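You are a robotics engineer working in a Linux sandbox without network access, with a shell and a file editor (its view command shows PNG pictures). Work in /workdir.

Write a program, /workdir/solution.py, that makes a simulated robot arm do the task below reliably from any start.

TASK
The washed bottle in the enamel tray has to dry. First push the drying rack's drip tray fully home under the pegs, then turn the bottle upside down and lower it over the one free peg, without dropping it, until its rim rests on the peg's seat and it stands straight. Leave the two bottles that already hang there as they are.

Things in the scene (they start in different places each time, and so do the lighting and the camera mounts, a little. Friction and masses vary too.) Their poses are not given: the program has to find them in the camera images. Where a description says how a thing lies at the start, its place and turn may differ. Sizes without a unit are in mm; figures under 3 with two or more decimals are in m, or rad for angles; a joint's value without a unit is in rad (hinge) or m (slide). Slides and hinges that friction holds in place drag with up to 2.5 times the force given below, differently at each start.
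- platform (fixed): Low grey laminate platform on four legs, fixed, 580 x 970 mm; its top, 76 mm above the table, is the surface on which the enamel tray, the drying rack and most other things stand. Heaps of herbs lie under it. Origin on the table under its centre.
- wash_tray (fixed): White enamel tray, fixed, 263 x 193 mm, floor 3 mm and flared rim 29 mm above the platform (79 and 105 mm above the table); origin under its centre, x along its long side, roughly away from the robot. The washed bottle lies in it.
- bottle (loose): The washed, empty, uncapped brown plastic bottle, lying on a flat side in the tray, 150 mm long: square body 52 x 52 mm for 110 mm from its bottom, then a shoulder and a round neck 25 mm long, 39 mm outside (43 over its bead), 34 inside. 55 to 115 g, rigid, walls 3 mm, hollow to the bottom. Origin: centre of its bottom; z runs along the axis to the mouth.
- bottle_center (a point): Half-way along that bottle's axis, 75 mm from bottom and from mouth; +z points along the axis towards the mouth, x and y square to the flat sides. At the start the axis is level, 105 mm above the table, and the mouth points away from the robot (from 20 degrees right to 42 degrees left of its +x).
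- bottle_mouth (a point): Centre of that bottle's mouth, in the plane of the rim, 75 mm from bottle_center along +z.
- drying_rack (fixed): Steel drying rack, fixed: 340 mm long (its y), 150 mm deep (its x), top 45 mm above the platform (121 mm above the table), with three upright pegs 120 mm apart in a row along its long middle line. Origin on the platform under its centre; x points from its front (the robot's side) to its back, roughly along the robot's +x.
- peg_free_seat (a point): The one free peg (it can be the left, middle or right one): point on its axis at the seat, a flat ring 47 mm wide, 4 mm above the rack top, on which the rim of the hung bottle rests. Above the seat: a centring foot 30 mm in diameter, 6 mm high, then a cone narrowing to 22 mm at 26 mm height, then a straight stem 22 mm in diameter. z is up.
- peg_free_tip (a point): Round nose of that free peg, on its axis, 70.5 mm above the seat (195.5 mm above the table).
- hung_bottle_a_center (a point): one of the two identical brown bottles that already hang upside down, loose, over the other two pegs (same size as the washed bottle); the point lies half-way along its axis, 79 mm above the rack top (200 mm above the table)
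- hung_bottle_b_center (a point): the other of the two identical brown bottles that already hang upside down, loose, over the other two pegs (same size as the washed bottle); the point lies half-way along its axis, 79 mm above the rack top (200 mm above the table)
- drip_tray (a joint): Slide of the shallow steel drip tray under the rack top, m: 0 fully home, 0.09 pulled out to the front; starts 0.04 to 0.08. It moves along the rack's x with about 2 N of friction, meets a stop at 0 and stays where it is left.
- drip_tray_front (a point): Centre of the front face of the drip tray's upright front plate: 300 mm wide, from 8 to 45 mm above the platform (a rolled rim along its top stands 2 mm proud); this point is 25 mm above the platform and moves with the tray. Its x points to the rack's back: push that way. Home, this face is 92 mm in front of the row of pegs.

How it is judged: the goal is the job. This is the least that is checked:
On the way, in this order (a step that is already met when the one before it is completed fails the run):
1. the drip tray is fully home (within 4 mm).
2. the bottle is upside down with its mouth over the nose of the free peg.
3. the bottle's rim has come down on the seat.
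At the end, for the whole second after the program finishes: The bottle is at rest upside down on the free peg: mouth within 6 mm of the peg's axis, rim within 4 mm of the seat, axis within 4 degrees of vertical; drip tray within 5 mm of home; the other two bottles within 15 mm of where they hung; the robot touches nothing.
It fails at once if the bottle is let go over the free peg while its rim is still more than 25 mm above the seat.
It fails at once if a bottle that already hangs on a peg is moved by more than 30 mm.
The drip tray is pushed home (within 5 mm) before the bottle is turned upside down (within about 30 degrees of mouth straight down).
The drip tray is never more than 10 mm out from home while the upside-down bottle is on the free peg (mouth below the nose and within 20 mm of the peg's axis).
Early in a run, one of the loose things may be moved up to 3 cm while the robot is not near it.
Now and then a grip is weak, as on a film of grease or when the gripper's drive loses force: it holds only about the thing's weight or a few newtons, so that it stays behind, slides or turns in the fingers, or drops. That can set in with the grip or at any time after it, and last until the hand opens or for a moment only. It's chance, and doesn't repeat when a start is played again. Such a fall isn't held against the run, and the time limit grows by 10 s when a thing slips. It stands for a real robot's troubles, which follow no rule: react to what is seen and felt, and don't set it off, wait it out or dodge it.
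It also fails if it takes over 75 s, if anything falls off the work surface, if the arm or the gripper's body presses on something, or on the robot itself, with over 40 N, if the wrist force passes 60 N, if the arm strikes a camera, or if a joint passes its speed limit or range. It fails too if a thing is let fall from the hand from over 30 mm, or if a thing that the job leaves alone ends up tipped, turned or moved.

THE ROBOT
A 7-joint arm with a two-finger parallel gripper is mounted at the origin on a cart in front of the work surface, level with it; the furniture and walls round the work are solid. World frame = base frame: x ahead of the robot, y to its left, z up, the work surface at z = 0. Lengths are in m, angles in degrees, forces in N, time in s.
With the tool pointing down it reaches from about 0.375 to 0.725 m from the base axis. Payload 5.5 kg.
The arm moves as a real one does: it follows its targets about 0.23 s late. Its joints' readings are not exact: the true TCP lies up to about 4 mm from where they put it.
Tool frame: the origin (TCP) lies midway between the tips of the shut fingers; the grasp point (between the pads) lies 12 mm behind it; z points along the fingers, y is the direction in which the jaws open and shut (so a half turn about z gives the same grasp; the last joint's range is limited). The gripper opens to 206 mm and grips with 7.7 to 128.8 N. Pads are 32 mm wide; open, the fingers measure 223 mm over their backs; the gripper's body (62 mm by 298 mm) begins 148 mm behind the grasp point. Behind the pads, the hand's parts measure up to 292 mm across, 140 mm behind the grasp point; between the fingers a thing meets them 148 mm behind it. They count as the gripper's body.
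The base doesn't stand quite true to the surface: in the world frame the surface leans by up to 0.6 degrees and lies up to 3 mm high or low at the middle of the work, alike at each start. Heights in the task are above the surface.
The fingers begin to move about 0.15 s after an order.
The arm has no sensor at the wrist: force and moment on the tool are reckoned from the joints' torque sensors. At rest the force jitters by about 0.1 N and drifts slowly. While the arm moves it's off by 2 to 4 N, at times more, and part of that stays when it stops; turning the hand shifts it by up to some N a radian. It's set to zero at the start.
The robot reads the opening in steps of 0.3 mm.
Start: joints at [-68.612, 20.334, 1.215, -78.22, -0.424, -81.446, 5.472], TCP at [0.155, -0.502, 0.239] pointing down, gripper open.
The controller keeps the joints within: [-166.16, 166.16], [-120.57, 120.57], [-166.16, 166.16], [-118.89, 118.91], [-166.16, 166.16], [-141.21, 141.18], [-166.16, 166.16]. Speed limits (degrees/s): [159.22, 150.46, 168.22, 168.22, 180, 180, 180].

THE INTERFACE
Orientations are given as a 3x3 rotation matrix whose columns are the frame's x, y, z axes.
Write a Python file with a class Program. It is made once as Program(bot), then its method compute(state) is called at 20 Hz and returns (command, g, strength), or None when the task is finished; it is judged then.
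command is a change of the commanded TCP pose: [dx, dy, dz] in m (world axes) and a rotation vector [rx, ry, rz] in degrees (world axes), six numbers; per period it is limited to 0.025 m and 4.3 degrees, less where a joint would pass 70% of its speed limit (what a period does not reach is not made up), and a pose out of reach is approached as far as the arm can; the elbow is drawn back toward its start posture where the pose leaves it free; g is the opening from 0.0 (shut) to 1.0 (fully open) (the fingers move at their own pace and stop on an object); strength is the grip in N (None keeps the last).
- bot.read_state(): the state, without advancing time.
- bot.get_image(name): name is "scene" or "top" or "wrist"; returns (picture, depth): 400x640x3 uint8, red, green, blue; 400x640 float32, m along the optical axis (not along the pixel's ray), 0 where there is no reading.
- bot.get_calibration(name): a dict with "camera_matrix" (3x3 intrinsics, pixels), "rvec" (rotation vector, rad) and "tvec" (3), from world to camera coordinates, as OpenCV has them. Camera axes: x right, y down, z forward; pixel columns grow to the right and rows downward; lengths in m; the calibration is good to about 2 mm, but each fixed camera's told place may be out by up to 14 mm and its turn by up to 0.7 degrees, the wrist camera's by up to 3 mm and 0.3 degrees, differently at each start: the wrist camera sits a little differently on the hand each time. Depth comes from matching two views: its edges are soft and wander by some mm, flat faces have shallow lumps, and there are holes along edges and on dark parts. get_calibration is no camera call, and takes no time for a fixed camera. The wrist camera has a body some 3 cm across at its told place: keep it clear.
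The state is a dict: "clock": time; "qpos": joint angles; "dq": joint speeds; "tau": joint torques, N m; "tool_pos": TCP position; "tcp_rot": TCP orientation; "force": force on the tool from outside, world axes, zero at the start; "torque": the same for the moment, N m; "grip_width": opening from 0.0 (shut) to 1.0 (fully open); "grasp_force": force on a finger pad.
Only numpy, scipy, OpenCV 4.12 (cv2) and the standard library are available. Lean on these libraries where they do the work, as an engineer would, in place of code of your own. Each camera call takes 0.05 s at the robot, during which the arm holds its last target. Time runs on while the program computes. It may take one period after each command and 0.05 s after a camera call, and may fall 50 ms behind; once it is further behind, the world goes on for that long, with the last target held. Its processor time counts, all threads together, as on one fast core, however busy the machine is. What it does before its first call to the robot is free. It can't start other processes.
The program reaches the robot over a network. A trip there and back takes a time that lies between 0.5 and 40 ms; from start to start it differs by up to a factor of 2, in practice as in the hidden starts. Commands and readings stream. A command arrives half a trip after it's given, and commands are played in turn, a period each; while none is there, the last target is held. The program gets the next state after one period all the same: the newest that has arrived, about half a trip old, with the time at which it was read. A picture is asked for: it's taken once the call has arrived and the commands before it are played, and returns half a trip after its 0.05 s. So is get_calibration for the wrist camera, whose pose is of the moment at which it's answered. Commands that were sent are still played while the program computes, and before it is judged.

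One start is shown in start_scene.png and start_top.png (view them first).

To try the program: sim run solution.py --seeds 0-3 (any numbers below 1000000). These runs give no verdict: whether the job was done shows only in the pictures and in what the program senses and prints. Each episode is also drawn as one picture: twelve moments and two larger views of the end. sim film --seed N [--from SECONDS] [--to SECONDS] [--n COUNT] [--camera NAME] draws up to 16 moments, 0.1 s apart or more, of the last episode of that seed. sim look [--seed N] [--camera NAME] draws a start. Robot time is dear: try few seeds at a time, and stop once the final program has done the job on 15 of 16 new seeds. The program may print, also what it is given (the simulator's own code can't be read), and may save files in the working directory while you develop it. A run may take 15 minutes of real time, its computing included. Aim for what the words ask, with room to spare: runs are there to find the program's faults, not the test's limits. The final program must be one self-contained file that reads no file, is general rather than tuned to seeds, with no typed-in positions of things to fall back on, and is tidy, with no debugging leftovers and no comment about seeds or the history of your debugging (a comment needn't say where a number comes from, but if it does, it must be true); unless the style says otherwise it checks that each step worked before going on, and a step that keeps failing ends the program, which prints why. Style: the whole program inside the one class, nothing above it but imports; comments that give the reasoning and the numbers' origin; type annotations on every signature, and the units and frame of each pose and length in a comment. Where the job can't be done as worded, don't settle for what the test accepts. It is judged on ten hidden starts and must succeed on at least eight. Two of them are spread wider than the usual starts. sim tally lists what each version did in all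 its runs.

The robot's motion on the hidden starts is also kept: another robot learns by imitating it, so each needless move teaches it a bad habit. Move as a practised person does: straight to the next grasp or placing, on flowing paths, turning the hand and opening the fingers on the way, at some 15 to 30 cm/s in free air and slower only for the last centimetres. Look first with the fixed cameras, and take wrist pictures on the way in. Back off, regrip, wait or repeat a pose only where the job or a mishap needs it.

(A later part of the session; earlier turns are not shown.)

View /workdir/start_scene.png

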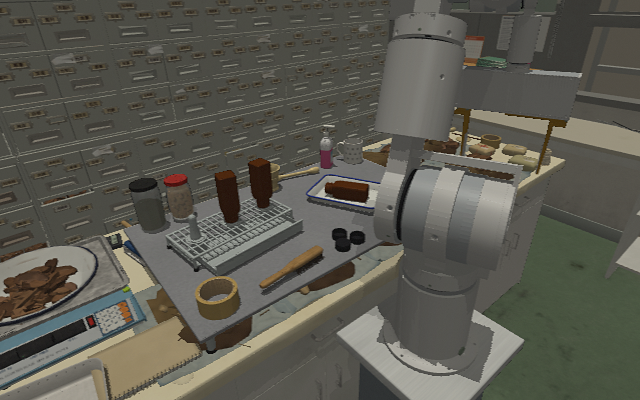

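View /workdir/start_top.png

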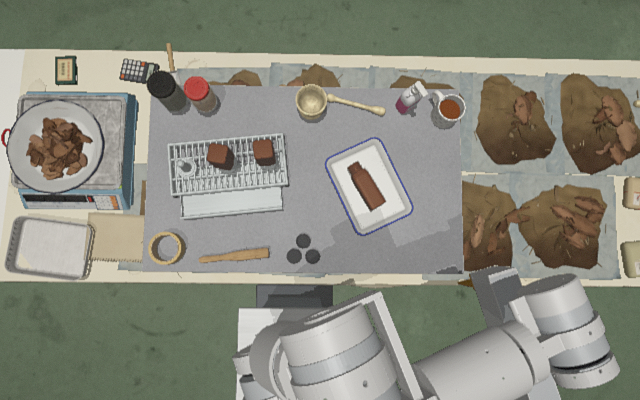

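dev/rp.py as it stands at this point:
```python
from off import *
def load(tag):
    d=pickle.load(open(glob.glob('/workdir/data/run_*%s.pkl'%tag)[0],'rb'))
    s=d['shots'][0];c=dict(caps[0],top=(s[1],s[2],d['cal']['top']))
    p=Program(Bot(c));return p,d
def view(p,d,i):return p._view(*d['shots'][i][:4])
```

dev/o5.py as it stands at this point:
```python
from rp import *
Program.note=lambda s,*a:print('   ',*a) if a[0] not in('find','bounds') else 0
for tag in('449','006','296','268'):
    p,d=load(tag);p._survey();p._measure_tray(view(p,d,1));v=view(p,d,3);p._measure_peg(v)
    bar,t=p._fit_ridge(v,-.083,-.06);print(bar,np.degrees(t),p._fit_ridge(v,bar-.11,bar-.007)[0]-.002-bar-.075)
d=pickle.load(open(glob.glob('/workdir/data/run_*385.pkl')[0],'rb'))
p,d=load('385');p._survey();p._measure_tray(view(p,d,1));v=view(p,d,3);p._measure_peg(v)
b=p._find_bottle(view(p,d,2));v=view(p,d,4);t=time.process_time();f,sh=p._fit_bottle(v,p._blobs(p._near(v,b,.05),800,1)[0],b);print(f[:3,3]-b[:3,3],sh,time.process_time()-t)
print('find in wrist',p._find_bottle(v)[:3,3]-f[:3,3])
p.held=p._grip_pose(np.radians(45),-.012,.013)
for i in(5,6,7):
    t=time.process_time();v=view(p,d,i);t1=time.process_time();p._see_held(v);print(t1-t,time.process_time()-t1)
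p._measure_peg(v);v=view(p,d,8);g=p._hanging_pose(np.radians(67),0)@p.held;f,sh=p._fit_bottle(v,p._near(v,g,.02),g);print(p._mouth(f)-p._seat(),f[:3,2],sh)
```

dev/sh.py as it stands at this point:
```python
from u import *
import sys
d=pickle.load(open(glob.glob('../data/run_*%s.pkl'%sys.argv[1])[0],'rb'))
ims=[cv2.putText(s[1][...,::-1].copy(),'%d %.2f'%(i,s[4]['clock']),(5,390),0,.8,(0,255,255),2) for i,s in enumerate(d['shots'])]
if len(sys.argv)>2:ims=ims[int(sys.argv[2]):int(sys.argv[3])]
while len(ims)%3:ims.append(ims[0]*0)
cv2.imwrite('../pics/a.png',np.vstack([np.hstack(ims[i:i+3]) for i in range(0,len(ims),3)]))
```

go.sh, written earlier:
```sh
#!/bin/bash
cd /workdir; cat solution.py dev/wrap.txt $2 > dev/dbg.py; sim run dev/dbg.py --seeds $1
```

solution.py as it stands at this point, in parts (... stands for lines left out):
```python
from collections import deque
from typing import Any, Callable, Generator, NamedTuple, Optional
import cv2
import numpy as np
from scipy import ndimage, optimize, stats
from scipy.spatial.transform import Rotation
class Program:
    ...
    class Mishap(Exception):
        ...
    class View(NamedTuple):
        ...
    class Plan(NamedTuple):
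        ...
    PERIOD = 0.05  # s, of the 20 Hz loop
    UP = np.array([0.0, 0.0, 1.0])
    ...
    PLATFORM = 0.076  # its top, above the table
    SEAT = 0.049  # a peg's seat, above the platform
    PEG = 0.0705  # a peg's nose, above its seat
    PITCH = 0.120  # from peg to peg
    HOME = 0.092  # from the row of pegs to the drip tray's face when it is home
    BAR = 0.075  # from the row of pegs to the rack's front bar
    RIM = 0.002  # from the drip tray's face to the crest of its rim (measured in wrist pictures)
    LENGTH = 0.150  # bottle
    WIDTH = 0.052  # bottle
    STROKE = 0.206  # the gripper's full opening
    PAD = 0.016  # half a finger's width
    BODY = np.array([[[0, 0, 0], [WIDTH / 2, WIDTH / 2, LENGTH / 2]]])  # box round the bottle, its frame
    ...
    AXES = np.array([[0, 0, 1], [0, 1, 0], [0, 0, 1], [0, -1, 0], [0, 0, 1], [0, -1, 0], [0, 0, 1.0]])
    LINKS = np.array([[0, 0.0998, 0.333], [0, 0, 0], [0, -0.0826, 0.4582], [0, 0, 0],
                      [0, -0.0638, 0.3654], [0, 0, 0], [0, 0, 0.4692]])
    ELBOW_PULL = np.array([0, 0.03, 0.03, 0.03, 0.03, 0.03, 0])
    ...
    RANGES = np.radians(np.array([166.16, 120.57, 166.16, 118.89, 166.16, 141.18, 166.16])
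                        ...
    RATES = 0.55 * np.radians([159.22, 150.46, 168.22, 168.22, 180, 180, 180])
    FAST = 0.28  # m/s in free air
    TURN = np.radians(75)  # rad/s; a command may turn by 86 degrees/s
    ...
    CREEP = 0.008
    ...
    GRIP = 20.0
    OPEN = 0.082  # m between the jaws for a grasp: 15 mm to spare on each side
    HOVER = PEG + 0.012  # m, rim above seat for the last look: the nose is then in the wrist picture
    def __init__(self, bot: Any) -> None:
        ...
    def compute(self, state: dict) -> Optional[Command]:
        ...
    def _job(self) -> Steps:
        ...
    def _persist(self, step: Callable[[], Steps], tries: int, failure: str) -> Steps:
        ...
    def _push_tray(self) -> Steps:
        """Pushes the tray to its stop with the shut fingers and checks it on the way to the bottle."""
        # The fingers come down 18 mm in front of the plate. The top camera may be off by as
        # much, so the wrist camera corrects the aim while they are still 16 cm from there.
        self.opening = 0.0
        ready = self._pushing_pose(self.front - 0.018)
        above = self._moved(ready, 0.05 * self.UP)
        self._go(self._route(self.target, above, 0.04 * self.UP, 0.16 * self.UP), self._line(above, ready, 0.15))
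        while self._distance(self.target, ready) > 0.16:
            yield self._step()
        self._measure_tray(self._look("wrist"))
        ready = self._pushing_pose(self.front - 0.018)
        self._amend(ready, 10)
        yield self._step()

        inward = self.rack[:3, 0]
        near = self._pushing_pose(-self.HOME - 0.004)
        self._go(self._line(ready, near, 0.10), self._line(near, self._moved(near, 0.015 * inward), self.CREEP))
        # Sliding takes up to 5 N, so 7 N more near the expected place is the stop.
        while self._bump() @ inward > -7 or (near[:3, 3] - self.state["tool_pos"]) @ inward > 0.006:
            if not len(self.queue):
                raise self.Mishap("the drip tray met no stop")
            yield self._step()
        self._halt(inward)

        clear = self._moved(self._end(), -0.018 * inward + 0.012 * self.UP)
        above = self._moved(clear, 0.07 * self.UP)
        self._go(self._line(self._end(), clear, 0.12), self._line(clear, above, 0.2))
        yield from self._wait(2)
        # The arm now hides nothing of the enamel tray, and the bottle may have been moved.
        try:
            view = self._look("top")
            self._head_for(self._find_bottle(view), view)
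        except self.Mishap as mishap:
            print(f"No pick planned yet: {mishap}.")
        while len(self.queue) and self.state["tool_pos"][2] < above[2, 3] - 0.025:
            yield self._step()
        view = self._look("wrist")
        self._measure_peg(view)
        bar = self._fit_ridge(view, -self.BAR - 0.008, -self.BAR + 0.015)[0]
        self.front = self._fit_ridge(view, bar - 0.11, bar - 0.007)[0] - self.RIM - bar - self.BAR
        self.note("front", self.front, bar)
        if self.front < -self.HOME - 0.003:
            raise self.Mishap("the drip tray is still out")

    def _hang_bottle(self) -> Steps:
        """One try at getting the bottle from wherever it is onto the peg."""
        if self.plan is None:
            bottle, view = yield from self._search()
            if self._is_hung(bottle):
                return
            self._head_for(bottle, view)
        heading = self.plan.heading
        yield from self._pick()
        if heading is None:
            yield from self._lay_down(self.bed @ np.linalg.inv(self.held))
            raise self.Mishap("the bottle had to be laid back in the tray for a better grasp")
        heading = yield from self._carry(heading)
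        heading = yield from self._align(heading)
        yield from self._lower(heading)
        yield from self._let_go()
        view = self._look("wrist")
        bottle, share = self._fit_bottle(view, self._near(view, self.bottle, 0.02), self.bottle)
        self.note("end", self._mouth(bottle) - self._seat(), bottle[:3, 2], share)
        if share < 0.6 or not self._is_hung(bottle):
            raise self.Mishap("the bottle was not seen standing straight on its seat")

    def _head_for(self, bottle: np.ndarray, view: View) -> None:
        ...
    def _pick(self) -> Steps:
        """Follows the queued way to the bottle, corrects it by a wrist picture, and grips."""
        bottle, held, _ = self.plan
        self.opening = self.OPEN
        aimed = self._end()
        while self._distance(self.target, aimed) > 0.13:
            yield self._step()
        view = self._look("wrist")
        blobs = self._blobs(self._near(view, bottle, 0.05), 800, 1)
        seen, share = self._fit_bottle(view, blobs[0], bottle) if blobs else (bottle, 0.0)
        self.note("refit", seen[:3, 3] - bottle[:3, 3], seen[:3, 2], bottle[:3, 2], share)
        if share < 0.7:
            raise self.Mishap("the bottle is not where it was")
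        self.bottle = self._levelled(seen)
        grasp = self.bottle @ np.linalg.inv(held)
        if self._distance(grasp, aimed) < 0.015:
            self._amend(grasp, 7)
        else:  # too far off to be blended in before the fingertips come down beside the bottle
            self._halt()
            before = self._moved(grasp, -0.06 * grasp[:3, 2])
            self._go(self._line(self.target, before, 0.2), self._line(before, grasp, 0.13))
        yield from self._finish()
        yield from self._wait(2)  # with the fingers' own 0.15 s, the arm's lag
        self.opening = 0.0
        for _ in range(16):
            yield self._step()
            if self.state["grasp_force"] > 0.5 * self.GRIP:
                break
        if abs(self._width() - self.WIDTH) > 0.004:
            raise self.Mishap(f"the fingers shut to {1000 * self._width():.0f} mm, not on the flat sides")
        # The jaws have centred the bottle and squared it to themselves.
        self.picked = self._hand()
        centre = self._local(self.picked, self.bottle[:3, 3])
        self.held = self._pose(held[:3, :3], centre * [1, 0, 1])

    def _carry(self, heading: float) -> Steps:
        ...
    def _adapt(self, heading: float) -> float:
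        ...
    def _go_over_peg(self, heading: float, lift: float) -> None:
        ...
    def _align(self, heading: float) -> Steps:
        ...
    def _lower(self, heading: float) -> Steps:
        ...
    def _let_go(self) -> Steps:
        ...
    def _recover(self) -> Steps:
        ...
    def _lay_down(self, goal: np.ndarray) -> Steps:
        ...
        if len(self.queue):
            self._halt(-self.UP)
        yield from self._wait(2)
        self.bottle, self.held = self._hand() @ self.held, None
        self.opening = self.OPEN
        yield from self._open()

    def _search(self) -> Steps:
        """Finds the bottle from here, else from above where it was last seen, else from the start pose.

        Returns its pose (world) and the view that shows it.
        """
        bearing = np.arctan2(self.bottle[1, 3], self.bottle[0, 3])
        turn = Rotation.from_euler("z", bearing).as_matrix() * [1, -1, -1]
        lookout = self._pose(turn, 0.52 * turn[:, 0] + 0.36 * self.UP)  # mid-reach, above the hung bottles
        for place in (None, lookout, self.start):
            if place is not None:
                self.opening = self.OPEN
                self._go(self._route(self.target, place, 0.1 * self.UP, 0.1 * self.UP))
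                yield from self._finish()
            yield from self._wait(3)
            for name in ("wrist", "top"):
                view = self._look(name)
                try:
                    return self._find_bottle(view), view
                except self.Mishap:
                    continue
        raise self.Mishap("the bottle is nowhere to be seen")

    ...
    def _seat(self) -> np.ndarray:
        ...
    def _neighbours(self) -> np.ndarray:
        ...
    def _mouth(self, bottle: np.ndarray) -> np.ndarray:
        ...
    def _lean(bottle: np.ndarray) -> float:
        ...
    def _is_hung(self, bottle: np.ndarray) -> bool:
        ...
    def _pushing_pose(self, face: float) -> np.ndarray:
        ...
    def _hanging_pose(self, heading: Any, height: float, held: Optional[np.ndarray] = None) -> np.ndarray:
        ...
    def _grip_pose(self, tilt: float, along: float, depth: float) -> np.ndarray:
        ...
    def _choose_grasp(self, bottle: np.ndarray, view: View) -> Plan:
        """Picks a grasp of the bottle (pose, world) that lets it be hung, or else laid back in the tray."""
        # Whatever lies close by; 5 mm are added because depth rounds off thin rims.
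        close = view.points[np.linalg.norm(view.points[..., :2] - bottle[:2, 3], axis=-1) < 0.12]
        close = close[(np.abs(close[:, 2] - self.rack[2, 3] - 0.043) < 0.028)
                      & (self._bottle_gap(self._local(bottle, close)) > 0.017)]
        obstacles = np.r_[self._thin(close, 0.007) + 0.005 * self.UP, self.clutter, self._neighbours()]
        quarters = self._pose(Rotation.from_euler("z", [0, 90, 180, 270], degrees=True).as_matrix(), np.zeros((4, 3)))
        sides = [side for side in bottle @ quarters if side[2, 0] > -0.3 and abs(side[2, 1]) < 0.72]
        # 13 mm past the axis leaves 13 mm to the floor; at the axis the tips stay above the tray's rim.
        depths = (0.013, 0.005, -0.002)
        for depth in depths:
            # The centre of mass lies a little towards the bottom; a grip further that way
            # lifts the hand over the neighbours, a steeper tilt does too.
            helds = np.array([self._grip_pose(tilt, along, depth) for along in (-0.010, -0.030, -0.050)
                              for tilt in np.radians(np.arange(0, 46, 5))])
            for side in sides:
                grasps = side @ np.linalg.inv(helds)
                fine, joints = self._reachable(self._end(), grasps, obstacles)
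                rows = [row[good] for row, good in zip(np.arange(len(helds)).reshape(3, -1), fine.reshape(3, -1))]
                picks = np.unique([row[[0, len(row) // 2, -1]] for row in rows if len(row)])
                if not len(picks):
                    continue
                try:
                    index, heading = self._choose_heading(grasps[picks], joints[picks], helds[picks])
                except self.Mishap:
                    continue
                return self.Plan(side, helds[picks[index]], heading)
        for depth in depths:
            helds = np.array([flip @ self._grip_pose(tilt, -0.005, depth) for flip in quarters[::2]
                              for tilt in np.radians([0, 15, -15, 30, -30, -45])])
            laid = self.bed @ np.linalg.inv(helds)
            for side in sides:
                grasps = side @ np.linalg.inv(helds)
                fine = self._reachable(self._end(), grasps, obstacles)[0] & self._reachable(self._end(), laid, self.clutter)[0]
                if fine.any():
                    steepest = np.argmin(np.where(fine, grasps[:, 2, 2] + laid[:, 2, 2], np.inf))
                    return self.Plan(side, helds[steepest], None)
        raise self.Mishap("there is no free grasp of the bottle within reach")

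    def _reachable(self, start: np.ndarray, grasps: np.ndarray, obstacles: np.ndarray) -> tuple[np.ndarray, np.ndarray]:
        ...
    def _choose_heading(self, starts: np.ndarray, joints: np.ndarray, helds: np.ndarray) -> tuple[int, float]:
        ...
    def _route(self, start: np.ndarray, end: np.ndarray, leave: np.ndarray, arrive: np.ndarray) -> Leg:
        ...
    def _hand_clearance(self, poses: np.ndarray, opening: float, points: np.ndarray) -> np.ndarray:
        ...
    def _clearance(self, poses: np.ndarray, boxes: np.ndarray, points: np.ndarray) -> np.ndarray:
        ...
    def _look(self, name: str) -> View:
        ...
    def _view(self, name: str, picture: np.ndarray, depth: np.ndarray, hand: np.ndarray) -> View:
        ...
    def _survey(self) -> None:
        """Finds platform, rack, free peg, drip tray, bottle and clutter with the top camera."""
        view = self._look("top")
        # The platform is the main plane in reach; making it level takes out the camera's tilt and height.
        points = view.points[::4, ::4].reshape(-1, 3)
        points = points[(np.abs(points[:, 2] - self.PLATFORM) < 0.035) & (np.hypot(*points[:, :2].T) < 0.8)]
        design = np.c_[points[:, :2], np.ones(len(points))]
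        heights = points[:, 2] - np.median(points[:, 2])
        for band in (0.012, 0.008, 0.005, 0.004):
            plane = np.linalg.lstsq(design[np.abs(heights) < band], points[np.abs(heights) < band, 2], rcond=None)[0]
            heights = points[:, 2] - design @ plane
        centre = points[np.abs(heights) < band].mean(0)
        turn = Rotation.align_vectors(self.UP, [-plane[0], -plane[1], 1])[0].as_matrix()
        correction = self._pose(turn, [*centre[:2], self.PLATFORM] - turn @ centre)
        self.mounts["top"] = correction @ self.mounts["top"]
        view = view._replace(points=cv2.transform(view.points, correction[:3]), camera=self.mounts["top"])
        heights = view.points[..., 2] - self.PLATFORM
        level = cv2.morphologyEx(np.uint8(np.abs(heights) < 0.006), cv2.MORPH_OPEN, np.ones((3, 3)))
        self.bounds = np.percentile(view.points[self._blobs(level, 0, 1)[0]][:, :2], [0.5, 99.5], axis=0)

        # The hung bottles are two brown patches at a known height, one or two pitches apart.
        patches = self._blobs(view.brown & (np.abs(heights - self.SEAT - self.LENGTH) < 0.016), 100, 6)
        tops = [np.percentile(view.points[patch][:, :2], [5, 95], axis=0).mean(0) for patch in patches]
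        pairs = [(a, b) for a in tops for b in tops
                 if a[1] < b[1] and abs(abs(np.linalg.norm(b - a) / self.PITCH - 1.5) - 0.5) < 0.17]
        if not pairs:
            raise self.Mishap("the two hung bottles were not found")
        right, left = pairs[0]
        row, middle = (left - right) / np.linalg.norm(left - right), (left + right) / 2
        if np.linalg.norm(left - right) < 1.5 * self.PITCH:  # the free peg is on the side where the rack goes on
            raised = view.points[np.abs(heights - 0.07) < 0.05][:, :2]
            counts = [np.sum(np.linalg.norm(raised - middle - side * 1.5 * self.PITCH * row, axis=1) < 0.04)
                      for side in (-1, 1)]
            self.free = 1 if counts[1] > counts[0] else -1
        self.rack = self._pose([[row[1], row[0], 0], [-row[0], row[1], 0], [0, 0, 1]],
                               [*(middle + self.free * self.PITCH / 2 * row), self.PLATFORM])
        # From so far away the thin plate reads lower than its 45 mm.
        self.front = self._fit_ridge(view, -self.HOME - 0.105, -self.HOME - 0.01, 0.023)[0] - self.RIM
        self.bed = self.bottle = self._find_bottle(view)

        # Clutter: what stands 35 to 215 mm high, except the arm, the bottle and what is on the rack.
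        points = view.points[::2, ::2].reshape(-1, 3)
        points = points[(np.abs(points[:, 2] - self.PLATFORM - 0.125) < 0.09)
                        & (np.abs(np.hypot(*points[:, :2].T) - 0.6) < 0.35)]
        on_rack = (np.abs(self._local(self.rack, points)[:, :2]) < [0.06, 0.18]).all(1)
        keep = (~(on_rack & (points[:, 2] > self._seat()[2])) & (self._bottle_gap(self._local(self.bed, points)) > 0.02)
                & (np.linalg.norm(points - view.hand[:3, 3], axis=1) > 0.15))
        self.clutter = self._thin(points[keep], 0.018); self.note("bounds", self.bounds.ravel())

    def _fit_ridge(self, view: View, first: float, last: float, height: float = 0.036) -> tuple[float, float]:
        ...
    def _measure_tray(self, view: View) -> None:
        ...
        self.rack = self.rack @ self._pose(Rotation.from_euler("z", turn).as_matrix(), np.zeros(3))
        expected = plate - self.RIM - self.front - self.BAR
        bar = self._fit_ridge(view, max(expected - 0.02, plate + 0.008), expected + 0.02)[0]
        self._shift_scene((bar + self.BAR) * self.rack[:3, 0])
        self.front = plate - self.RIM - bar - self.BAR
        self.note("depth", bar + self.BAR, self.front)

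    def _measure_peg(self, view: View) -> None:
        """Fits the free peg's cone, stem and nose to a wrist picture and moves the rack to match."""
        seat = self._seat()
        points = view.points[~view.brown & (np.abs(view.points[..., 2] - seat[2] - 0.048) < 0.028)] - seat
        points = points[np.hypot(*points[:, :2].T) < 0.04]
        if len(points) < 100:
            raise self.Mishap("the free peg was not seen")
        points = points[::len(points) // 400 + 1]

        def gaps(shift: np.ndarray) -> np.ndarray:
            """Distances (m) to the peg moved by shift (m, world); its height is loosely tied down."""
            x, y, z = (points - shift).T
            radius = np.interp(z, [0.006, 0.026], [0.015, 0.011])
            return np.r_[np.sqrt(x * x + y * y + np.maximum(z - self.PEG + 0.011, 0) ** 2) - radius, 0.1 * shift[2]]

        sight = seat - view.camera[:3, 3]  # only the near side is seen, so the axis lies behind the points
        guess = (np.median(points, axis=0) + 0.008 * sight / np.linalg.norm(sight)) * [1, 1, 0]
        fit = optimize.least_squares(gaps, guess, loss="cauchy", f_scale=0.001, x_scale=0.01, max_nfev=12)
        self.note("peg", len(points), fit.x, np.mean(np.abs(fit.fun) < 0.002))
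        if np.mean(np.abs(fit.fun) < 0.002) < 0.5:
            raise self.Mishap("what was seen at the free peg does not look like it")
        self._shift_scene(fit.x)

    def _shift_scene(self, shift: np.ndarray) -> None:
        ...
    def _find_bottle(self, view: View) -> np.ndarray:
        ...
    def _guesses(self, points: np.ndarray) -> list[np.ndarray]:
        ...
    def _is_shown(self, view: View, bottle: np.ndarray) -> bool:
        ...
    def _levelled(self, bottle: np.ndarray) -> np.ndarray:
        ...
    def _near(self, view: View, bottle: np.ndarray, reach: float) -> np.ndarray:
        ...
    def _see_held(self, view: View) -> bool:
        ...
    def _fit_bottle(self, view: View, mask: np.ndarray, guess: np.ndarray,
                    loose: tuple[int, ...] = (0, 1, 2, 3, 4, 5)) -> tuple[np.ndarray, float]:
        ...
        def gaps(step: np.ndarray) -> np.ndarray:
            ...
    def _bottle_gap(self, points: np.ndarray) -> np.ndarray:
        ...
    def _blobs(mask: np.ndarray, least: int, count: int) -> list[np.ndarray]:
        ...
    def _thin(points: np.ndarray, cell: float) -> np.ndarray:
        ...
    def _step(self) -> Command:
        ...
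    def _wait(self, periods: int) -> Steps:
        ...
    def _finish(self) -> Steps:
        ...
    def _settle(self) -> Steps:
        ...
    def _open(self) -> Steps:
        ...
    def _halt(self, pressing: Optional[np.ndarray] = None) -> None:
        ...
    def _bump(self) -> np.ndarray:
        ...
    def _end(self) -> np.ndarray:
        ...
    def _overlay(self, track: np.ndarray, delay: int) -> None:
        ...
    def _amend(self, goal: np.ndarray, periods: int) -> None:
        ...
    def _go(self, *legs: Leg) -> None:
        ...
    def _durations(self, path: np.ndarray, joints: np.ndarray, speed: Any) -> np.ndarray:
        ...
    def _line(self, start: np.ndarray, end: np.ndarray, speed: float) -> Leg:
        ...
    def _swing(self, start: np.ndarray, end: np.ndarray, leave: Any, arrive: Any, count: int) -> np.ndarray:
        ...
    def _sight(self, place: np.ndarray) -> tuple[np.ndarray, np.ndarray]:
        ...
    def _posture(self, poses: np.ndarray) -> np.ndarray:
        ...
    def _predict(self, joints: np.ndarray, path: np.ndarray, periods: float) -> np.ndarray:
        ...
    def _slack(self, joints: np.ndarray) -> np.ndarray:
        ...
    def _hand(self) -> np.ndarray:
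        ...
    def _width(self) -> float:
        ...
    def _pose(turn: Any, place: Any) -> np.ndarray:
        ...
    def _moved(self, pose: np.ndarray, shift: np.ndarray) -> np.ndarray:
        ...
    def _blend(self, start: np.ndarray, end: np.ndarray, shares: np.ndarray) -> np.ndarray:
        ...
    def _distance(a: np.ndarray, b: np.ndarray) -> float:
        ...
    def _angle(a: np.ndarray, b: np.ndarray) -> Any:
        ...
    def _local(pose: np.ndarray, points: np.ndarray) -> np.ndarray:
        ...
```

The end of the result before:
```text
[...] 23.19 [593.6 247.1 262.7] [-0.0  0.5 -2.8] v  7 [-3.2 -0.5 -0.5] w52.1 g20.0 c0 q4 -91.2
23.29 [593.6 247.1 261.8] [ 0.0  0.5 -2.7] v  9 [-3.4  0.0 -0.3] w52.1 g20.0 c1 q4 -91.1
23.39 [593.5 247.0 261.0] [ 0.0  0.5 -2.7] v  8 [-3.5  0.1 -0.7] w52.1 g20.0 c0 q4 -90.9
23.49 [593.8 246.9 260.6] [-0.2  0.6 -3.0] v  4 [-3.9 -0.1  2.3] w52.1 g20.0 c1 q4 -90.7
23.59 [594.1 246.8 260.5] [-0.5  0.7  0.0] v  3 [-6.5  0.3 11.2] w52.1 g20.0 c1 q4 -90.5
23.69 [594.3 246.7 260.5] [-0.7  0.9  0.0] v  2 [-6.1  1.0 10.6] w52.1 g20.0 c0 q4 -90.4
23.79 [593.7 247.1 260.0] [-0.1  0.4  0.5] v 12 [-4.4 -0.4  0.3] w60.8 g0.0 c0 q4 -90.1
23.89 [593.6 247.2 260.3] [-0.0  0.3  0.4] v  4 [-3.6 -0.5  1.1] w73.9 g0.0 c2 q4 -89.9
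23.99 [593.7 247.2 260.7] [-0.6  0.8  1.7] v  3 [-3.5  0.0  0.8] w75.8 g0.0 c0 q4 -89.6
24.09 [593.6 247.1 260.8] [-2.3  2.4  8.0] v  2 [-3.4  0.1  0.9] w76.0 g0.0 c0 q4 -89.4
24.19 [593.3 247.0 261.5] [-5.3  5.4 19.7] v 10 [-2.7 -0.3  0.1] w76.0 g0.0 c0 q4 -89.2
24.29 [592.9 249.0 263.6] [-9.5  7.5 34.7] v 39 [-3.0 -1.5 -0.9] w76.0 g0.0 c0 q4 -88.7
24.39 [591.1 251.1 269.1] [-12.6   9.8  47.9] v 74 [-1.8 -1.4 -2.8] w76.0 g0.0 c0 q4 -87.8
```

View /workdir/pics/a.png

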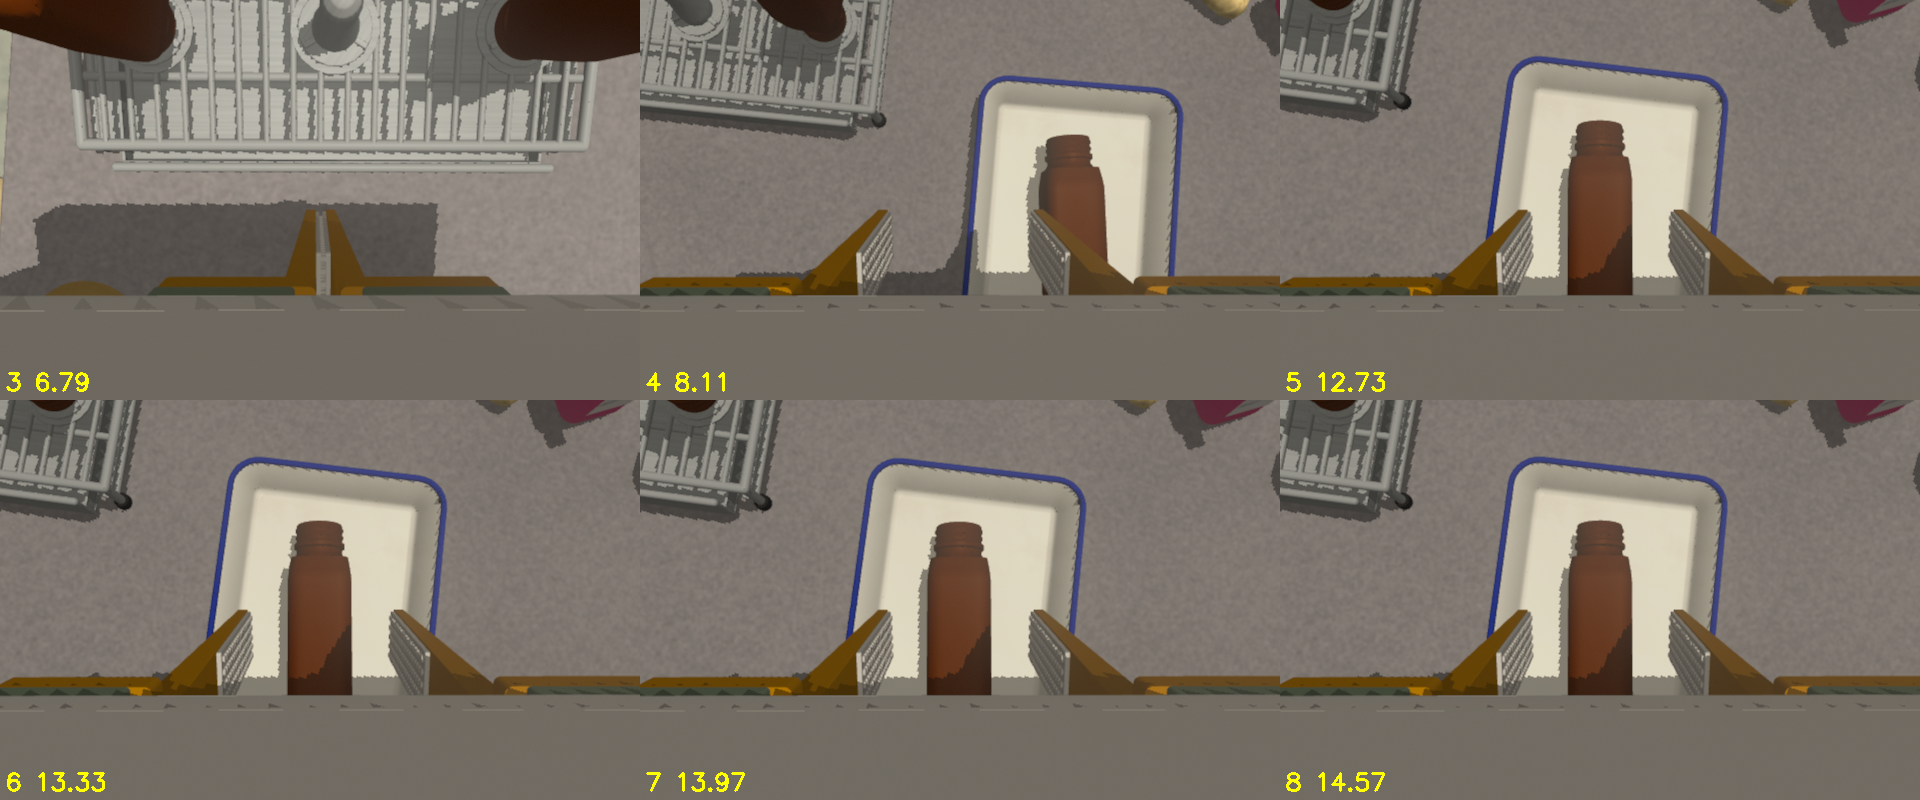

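```bash
cd /workdir; python3 - <<'E'
s=open('/workdir/solution.py').read()
s=s.replace('''        yield from self._wait(2)  # with the fingers' own 0.15 s, the arm's lag
        self.opening = 0.0
''','''        yield from self._wait(2)  # with the fingers' own 0.15 s, the arm's lag
        # The arm would creep down its last millimetres and press the gripped bottle on the floor.
        self._halt(-self.UP)
        self.queue[:, 2, 3] += 0.001
        self.opening = 0.0
''')
s=s.replace('''        close = view.points[np.linalg.norm(view.points[..., :2] - bottle[:2, 3], axis=-1) < 0.12]
''','''        # The stray points that depth scatters behind a high edge, such as a finger's, are left out.
        solid = view.depth < cv2.erode(np.nan_to_num(view.depth, nan=9), np.ones((13, 13))) + 0.06
        close = view.points[solid & (np.abs(view.points[..., 0] - bottle[0, 3]) < 0.12)
                            & (np.abs(view.points[..., 1] - bottle[1, 3]) < 0.12)]
''')
s=s.replace('''        if self.plan is None:
            bottle, view = yield from self._search()
            if self._is_hung(bottle):
                return
            self._head_for(bottle, view)
''','''        if self.plan is None:
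            yield from self._search()
        if self.plan is None:  # it slid out over the peg and has settled on the seat
            return
''')
a=s.index("    def _search(");b=s.index("        bearing = ")
s=s[:a]+'''    def _search(self) -> Steps:
        """Finds the bottle and, unless it is hung already, heads for it.

        It looks from here, then from above where it was last seen, then with the arm out of the way.
        """
'''+s[b:]
s=s.replace('''                try:
                    return self._find_bottle(view), view
                except self.Mishap:
                    continue
        raise self.Mishap("the bottle is nowhere to be seen")''','''                try:
                    self.bottle = self._find_bottle(view)
                    if not self._is_hung(self.bottle):
                        self._head_for(self.bottle, view)
                    return
                except self.Mishap as mishap:
                    reason = str(mishap)
        raise self.Mishap(reason)''')
s=s.replace('''        view = self._look("wrist")
        self._measure_peg(view)
        bar''','''        view = self._look("wrist")
        shift = self._measure_peg(view)
        if self.plan is not None:
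            self.plan = self.plan._replace(bottle=self._moved(self.plan.bottle, shift))
            self._amend(self._moved(self._end(), shift), 20)
        bar''')
s=s.replace('''    def _measure_peg(self, view: View) -> None:
        """Fits the free peg's cone, stem and nose to a wrist picture and moves the rack to match."""''','''    def _measure_peg(self, view: View) -> np.ndarray:
        """Fits the free peg to a wrist picture and moves the scene to match; returns by how much (m, world)."""''')
s=s.replace('''        self._shift_scene(fit.x)
''','''        self._shift_scene(fit.x)
        return fit.x
''')
open('/workdir/solution.py','w').write(s)
E
cd dev; cat > o5.py <<'E'
from rp import *
Program.note=lambda s,*a:print('   ',*a) if a[0] not in('bounds',) else 0
for tag in('7129','5504'):
    p,d=load(tag);p._survey();p._measure_tray(view(p,d,1));v=view(p,d,3);p._measure_peg(v)
    for i in(5,6):
        p.state=d['shots'][i][4];p.target=p._hand();p.queue=p.queue[:0];v=view(p,d,i);b=p._find_bottle(v);t=time.process_time();p._head_for(b,v);print(np.linalg.inv(p.plan.held)[:3,3],time.process_time()-t)
E
export OMP_NUM_THREADS=1 OPENBLAS_NUM_THREADS=1; python3 o5.py | grep -v -e tray -e depth -e peg;  cd ..;  dev/go.sh 1,5-9 | grep -v -e bounds -e ' rise ' -e ' go ' -e ' tray -' -e depth -e find
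```

```text
    find [ 0.5037 -0.1618  0.1046] [0.9503 0.3106 0.02  ] [-0.0445  0.0719  0.9964] [0.792  0.8885] True
    find [ 0.5144 -0.1729  0.1012] [0.9507 0.31   0.0076] [-0.0056 -0.0074  1.    ] [0.7399 0.9509] True
    plan [ 0.0192  1.1135  0.0336 30.     51.237   0.    ]
    rise 0.0
    go 2.557319725805609
[-0.005   0.     -0.0236] 0.06272200699999997
    find [ 0.5143 -0.1729  0.1012] [0.951  0.3093 0.0023] [-0.0009 -0.005   1.    ] [0.7183 0.9511] True
    plan [ 0.0192  1.1126  0.0336 30.     51.237   0.    ]
    rise 0.0
    go 2.512221981139773
[-0.005   0.     -0.0236] 0.05821504099999997
    find [ 0.5654 -0.3213  0.104 ] [0.8972 0.4404 0.0333] [-0.0579  0.0427  0.9974] [0.7107 0.8593] True
    find [ 0.5561 -0.3218  0.1027] [0.9013 0.4331 0.0067] [-0.0062 -0.0024  1.    ] [0.77   0.9397] True
    plan [  0.0331  13.9726   0.0127  25.     -38.4601   0.    ]
    rise 0.0
    go 29.185126296639844
[-0.0062  0.     -0.0043] 0.0581105930000001
    find [ 0.5559 -0.3218  0.1027] [0.9011 0.4335 0.0083] [-0.0039 -0.0111  0.9999] [0.7732 0.9371] True
    plan [  0.0331  13.9628   0.0127  25.     -38.4601   0.    ]
    rise 0.0
    go 29.162629486940943
[-0.0062  0.     -0.0043] 0.05935842700000005
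seed 1: ran (18.3 s, 0.19 s of it while the program computed)
  peaks (forces smoothed over 0.04 s; joint_speed as a share of its limit): {'wrist_N': 15.55, 'joint_speed': 0.35}
  printed:
    /workdir/data/run_21805561681.pkl
    5.81 plan [  0.0082   3.302    0.0112  15.     -33.9723   0.    ]
    6.74 peg 388 [ 0.0005 -0.0088  0.002 ] 0.9923
    6.74 front -0.0924 -0.0741
    8.06 refit [ 0.0003 -0.0059 -0.0029] [ 0.957   0.2901 -0.0005] [0.951 0.309 0.   ] 0.9102
    10.13 held [ 0.0017 -0.0025 -0.0003] 0.0842 0.9424 19.9959
    11.30 held [0.0004 0.0001 0.0001] 0.0817 0.9411 19.9814
    12.32 held [-0.0001 -0.0002 -0.0002] 0.1293 0.9301 19.9823
    13.18 held [0.0001 0.0001 0.0001] 0.1114 0.934 19.9954
    13.23 peg 376 [ 0.0016 -0.0049  0.0015] 0.9708
    13.23 align [-0.001   0.0044  0.0869] [ 0.0038  0.0016 -1.    ]
    15.48 rim [ 0.0003 -0.0005  0.0003]
    16.90 end [ 0.0006 -0.0012  0.0005] [ 0.0091  0.0057 -0.9999] 0.9427
    Done: the drip tray is home and the bottle stands on the free peg.
seed 5: ran (18.85 s, 0.24 s of it while the program computed)
  peaks (forces smoothed over 0.04 s; joint_speed as a share of its limit): {'wrist_N': 21.32, 'joint_speed': 0.31}
  printed:
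    /workdir/data/run_21805602300.pkl
    4.99 plan [  0.0534  14.0459   0.0127  25.     -53.0256   1.    ]
    5.98 peg 394 [-0.      0.0062  0.0044] 0.9924
    5.98 front -0.0918 -0.0747
    7.86 refit [ 0.0031 -0.0037 -0.0045] [0.9997 0.0246 0.0089] [1.     0.0049 0.    ] 0.9364
    9.94 held [ 0.0012  0.0001 -0.0005] 0.2394 0.9291 19.9803
    11.12 held [ 0.      0.0002 -0.    ] 0.0444 0.9145 19.9732
    12.30 held [ 0.0001 -0.0004 -0.    ] 0.1228 0.9201 19.975
    13.63 held [ 0.      0.0003 -0.    ] 0.0334 0.9247 19.9802
    13.68 peg 358 [-0.0031  0.0011 -0.0046] 0.9526
    13.68 align [ 0.0041 -0.0023  0.0931] [ 0.0035  0.002  -1.    ]
    15.93 rim [ 0.0003 -0.0008  0.0004]
    17.46 end [-0.0003 -0.0007 -0.0008] [ 0.0066  0.0126 -0.9999] 0.9484
    Done: the drip tray is home and the bottle stands on the free peg.
seed 6: ran (17.92 s, 0.27 s of it while the program computed)
  peaks (forces smoothed over 0.04 s; joint_speed as a share of its limit): {'wrist_N': 19.3, 'joint_speed': 0.46}
  printed:
    /workdir/data/run_21806102333.pkl
    5.22 plan [  0.0584  21.5863   0.0127  25.     -60.7128   1.    ]
    6.18 peg 388 [0.0013 0.0077 0.0018] 0.9846
    6.18 front -0.0923 -0.0745
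    7.51 refit [-0.0028  0.0033 -0.0044] [0.8264 0.5626 0.0247] [0.8363 0.5483 0.    ] 0.9485
    9.63 held [ 0.0008  0.0003 -0.0013] 0.1001 0.9236 19.9941
    10.81 held [-0.0001  0.     -0.0001] 0.1623 0.9262 19.9883
    11.88 held [ 0.0059 -0.0005  0.0029] 0.1236 0.7778 19.989
    12.86 held [-0.0061  0.0002 -0.0029] 0.1079 0.9258 19.9937
    12.91 peg 373 [-0.0012  0.0019 -0.0022] 0.9626
    12.91 align [ 0.0017 -0.0033  0.0969] [ 0.0015  0.0013 -1.    ]
    15.06 rim [ 0.0002 -0.0007  0.0011]
    16.58 end [ 0.0004 -0.0009 -0.    ] [ 0.0144  0.0089 -0.9999] 0.9369
    Done: the drip tray is home and the bottle stands on the free peg.
seed 7: ran (18.14 s, 0.15 s of it while the program computed)
  peaks (forces smoothed over 0.04 s; joint_speed as a share of its limit): {'wrist_N': 20.76, 'joint_speed': 0.42}
  printed:
    /workdir/data/run_21805930254.pkl
    5.50 plan [ 0.0658 10.2104  0.0127 25.     64.627  -1.    ]
    6.45 peg 362 [0.0004 0.0045 0.0002] 0.978
    6.45 front -0.0923 -0.0743
    7.97 refit [-0.0037  0.0012 -0.001 ] [0.9532 0.3024 0.0033] [0.9521 0.3058 0.    ] 0.9358
    10.11 held [ 0.0002 -0.001   0.0003] 0.0307 0.9301 19.9662
    11.29 held [ 0.0003 -0.0002  0.0003] 0.2256 0.9283 19.9515
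    12.18 held [-0.0004  0.     -0.0004] 0.1883 0.9104 19.9523
    13.06 held [0.0001 0.0004 0.0001] 0.2719 0.927 19.9665
    13.11 peg 352 [ 0.0014 -0.0013  0.0026] 0.9462
    13.11 align [-0.0022  0.0021  0.0853] [ 0.0015 -0.0072 -1.    ]
    15.26 rim [ 0.0003 -0.0001  0.001 ]
    16.79 end [0.0006 0.0017 0.0003] [ 0.0134  0.0139 -0.9998] 0.9452
    Done: the drip tray is home and the bottle stands on the free peg.
seed 8: ran (17.85 s, 0.11 s of it while the program computed)
  peaks (forces smoothed over 0.04 s; joint_speed as a share of its limit): {'wrist_N': 17.93, 'joint_speed': 0.34}
  printed:
    /workdir/data/run_21833648247.pkl
    5.75 plan [ 0.0589  7.5305  0.0127 25.     65.8064 -1.    ]
    6.74 peg 380 [-0.0028  0.0121  0.0006] 0.9633
    6.74 front -0.0919 -0.074
    8.18 refit [ 0.0001 -0.0015 -0.0034] [ 0.9674 -0.2533  0.0026] [ 0.9673 -0.2535  0.    ] 0.9248
    10.20 held [ 0.001  -0.0012  0.0003] 0.0669 0.924 19.9688
    11.38 held [0.0002 0.     0.0001] 0.1106 0.9315 19.9575
    12.82 held [ 0.0001 -0.0003 -0.0001] 0.1886 0.9335 19.97
    12.87 peg 349 [0.0018 0.0007 0.0023] 0.96
    12.87 align [-0.0012 -0.0009  0.0855] [ 0.0052  0.0007 -1.    ]
    14.97 rim [ 0.0004 -0.      0.0016]
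    16.50 end [-0.0004  0.0012  0.001 ] [ 0.0023  0.0148 -0.9999] 0.9482
    Done: the drip tray is home and the bottle stands on the free peg.
seed 9: ran (19.22 s, 0.16 s of it while the program computed)
  peaks (forces smoothed over 0.04 s; joint_speed as a share of its limit): {'wrist_N': 18.26, 'joint_speed': 0.25}
  printed:
    /workdir/data/run_21837980725.pkl
    5.46 plan [  0.0561  16.0248   0.0127  25.     -47.3145   1.    ]
    6.39 peg 347 [-0.0002 -0.0011  0.0033] 0.9799
    6.39 front -0.0922 -0.0743
    8.31 refit [ 0.0012 -0.0005 -0.0054] [ 0.9959 -0.0896  0.0122] [ 0.9965 -0.0837  0.    ] 0.8441
    10.38 held [0.0011 0.0008 0.0003] 0.6211 0.8863 19.9534
    11.54 held [ 0.0003  0.0001 -0.    ] 0.0056 0.9281 19.9467
    12.71 held [0.0005 0.0004 0.0003] 0.0844 0.908 19.9466
    14.22 held [-0.0009 -0.0008 -0.0004] 0.0356 0.9203 19.9538
    14.28 peg 372 [-0.0018  0.0025 -0.0032] 0.9571
    14.28 align [ 0.0022 -0.0042  0.0939] [ 0.0035  0.0035 -1.    ]
    16.32 rim [ 0.0003 -0.0005  0.002 ]
    17.84 end [ 0.     -0.0006 -0.    ] [ 0.0054  0.0132 -0.9999] 0.9331
    Done: the drip tray is home and the bottle stands on the free peg.
seed 1 drawn, picture: /workdir/pics/film_22_1.png
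seed 5 drawn, picture: /workdir/pics/film_22_5.png
seed 6 drawn, picture: /workdir/pics/film_22_6.png
seed 7 drawn, picture: /workdir/pics/film_22_7.png
seed 8 drawn, picture: /workdir/pics/film_22_8.png
seed 9 drawn, picture: /workdir/pics/film_22_9.png
6 run
```

```bash
cd /workdir; sim film --seed 1 --from 10 --to 17 --n 12 --camera scene; cd dev; python3 sh.py 2333 4 10; cp ../pics/a.png ../pics/b.png; ls -t ../pics | head -3
```

View /workdir/pics/film_22_1.png

View /workdir/pics/b.png

```text
picture: /workdir/pics/part_0_1.png
b.png
a.png
part_0_1.png
```

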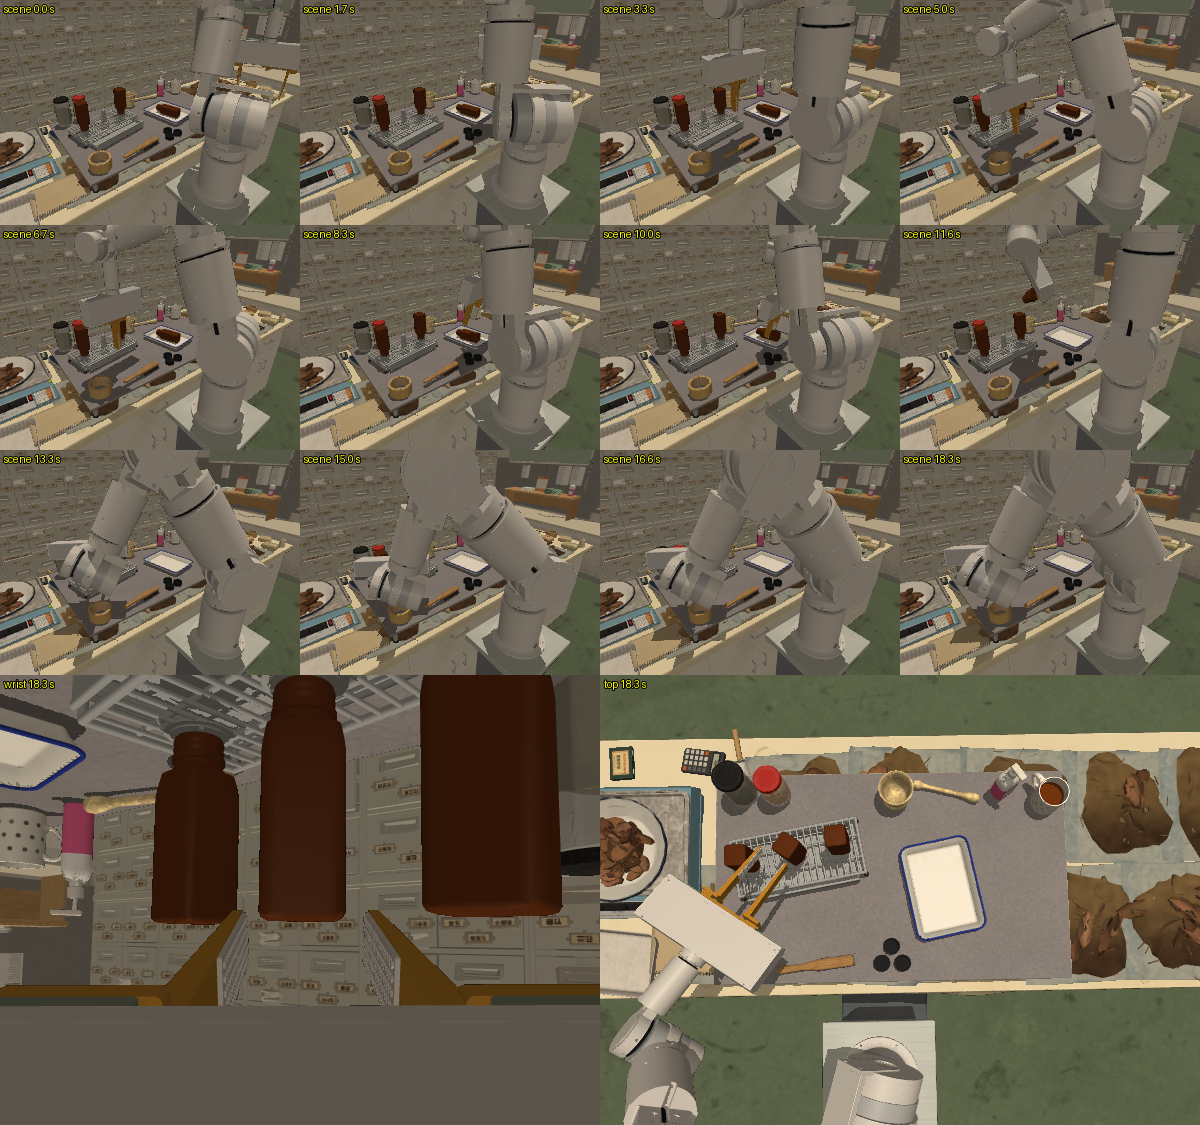

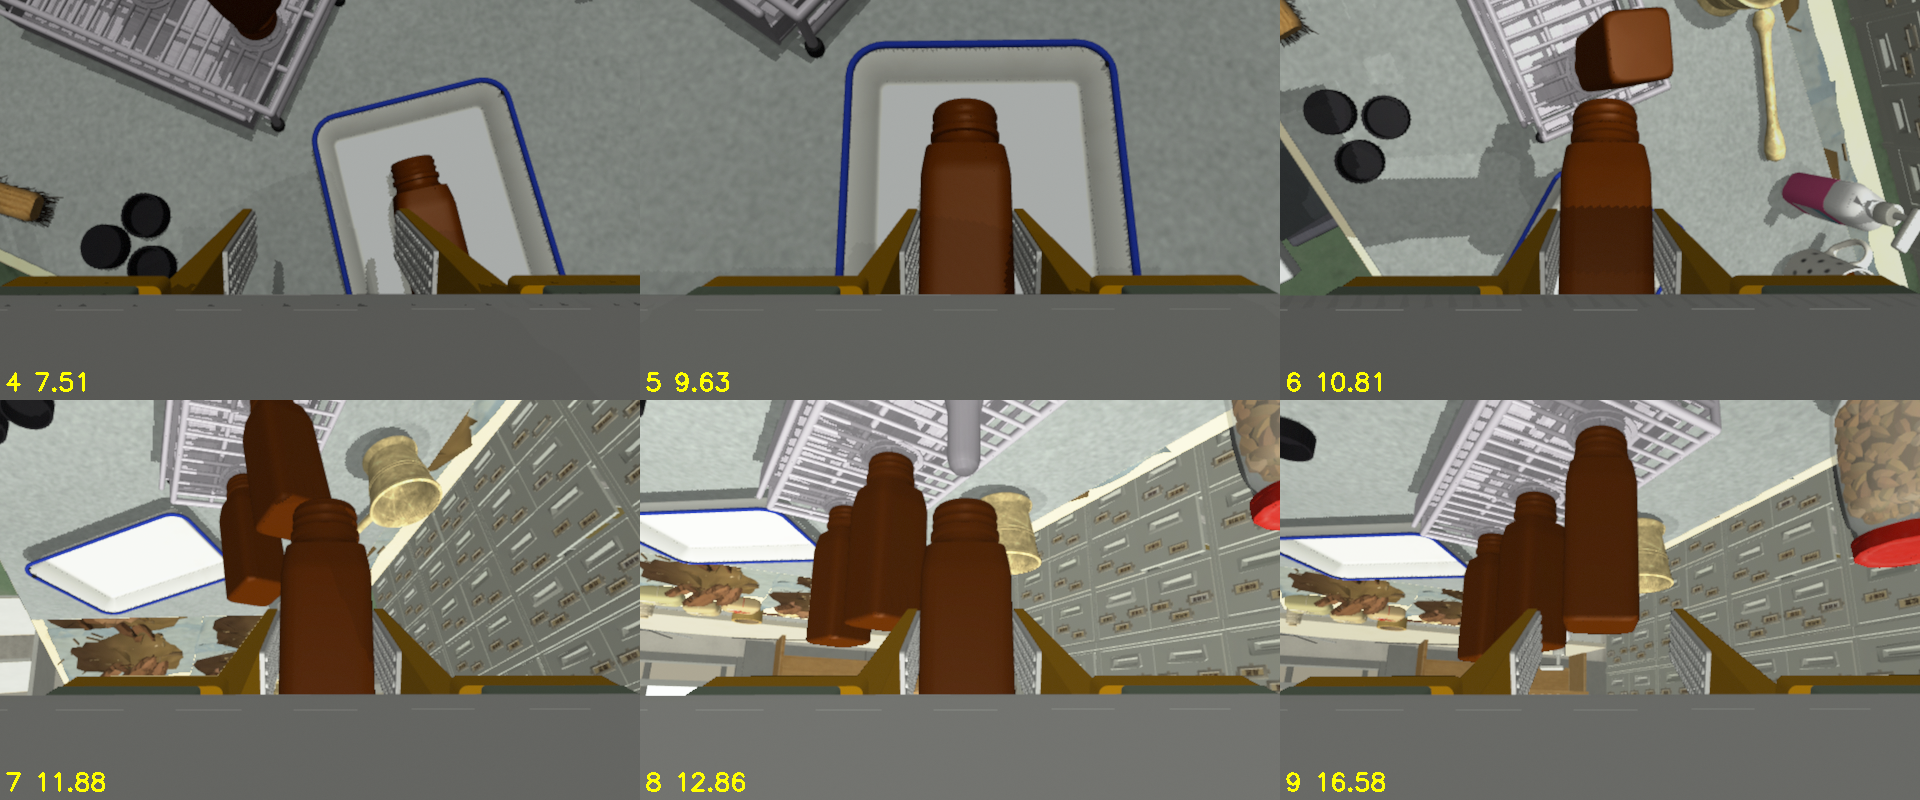

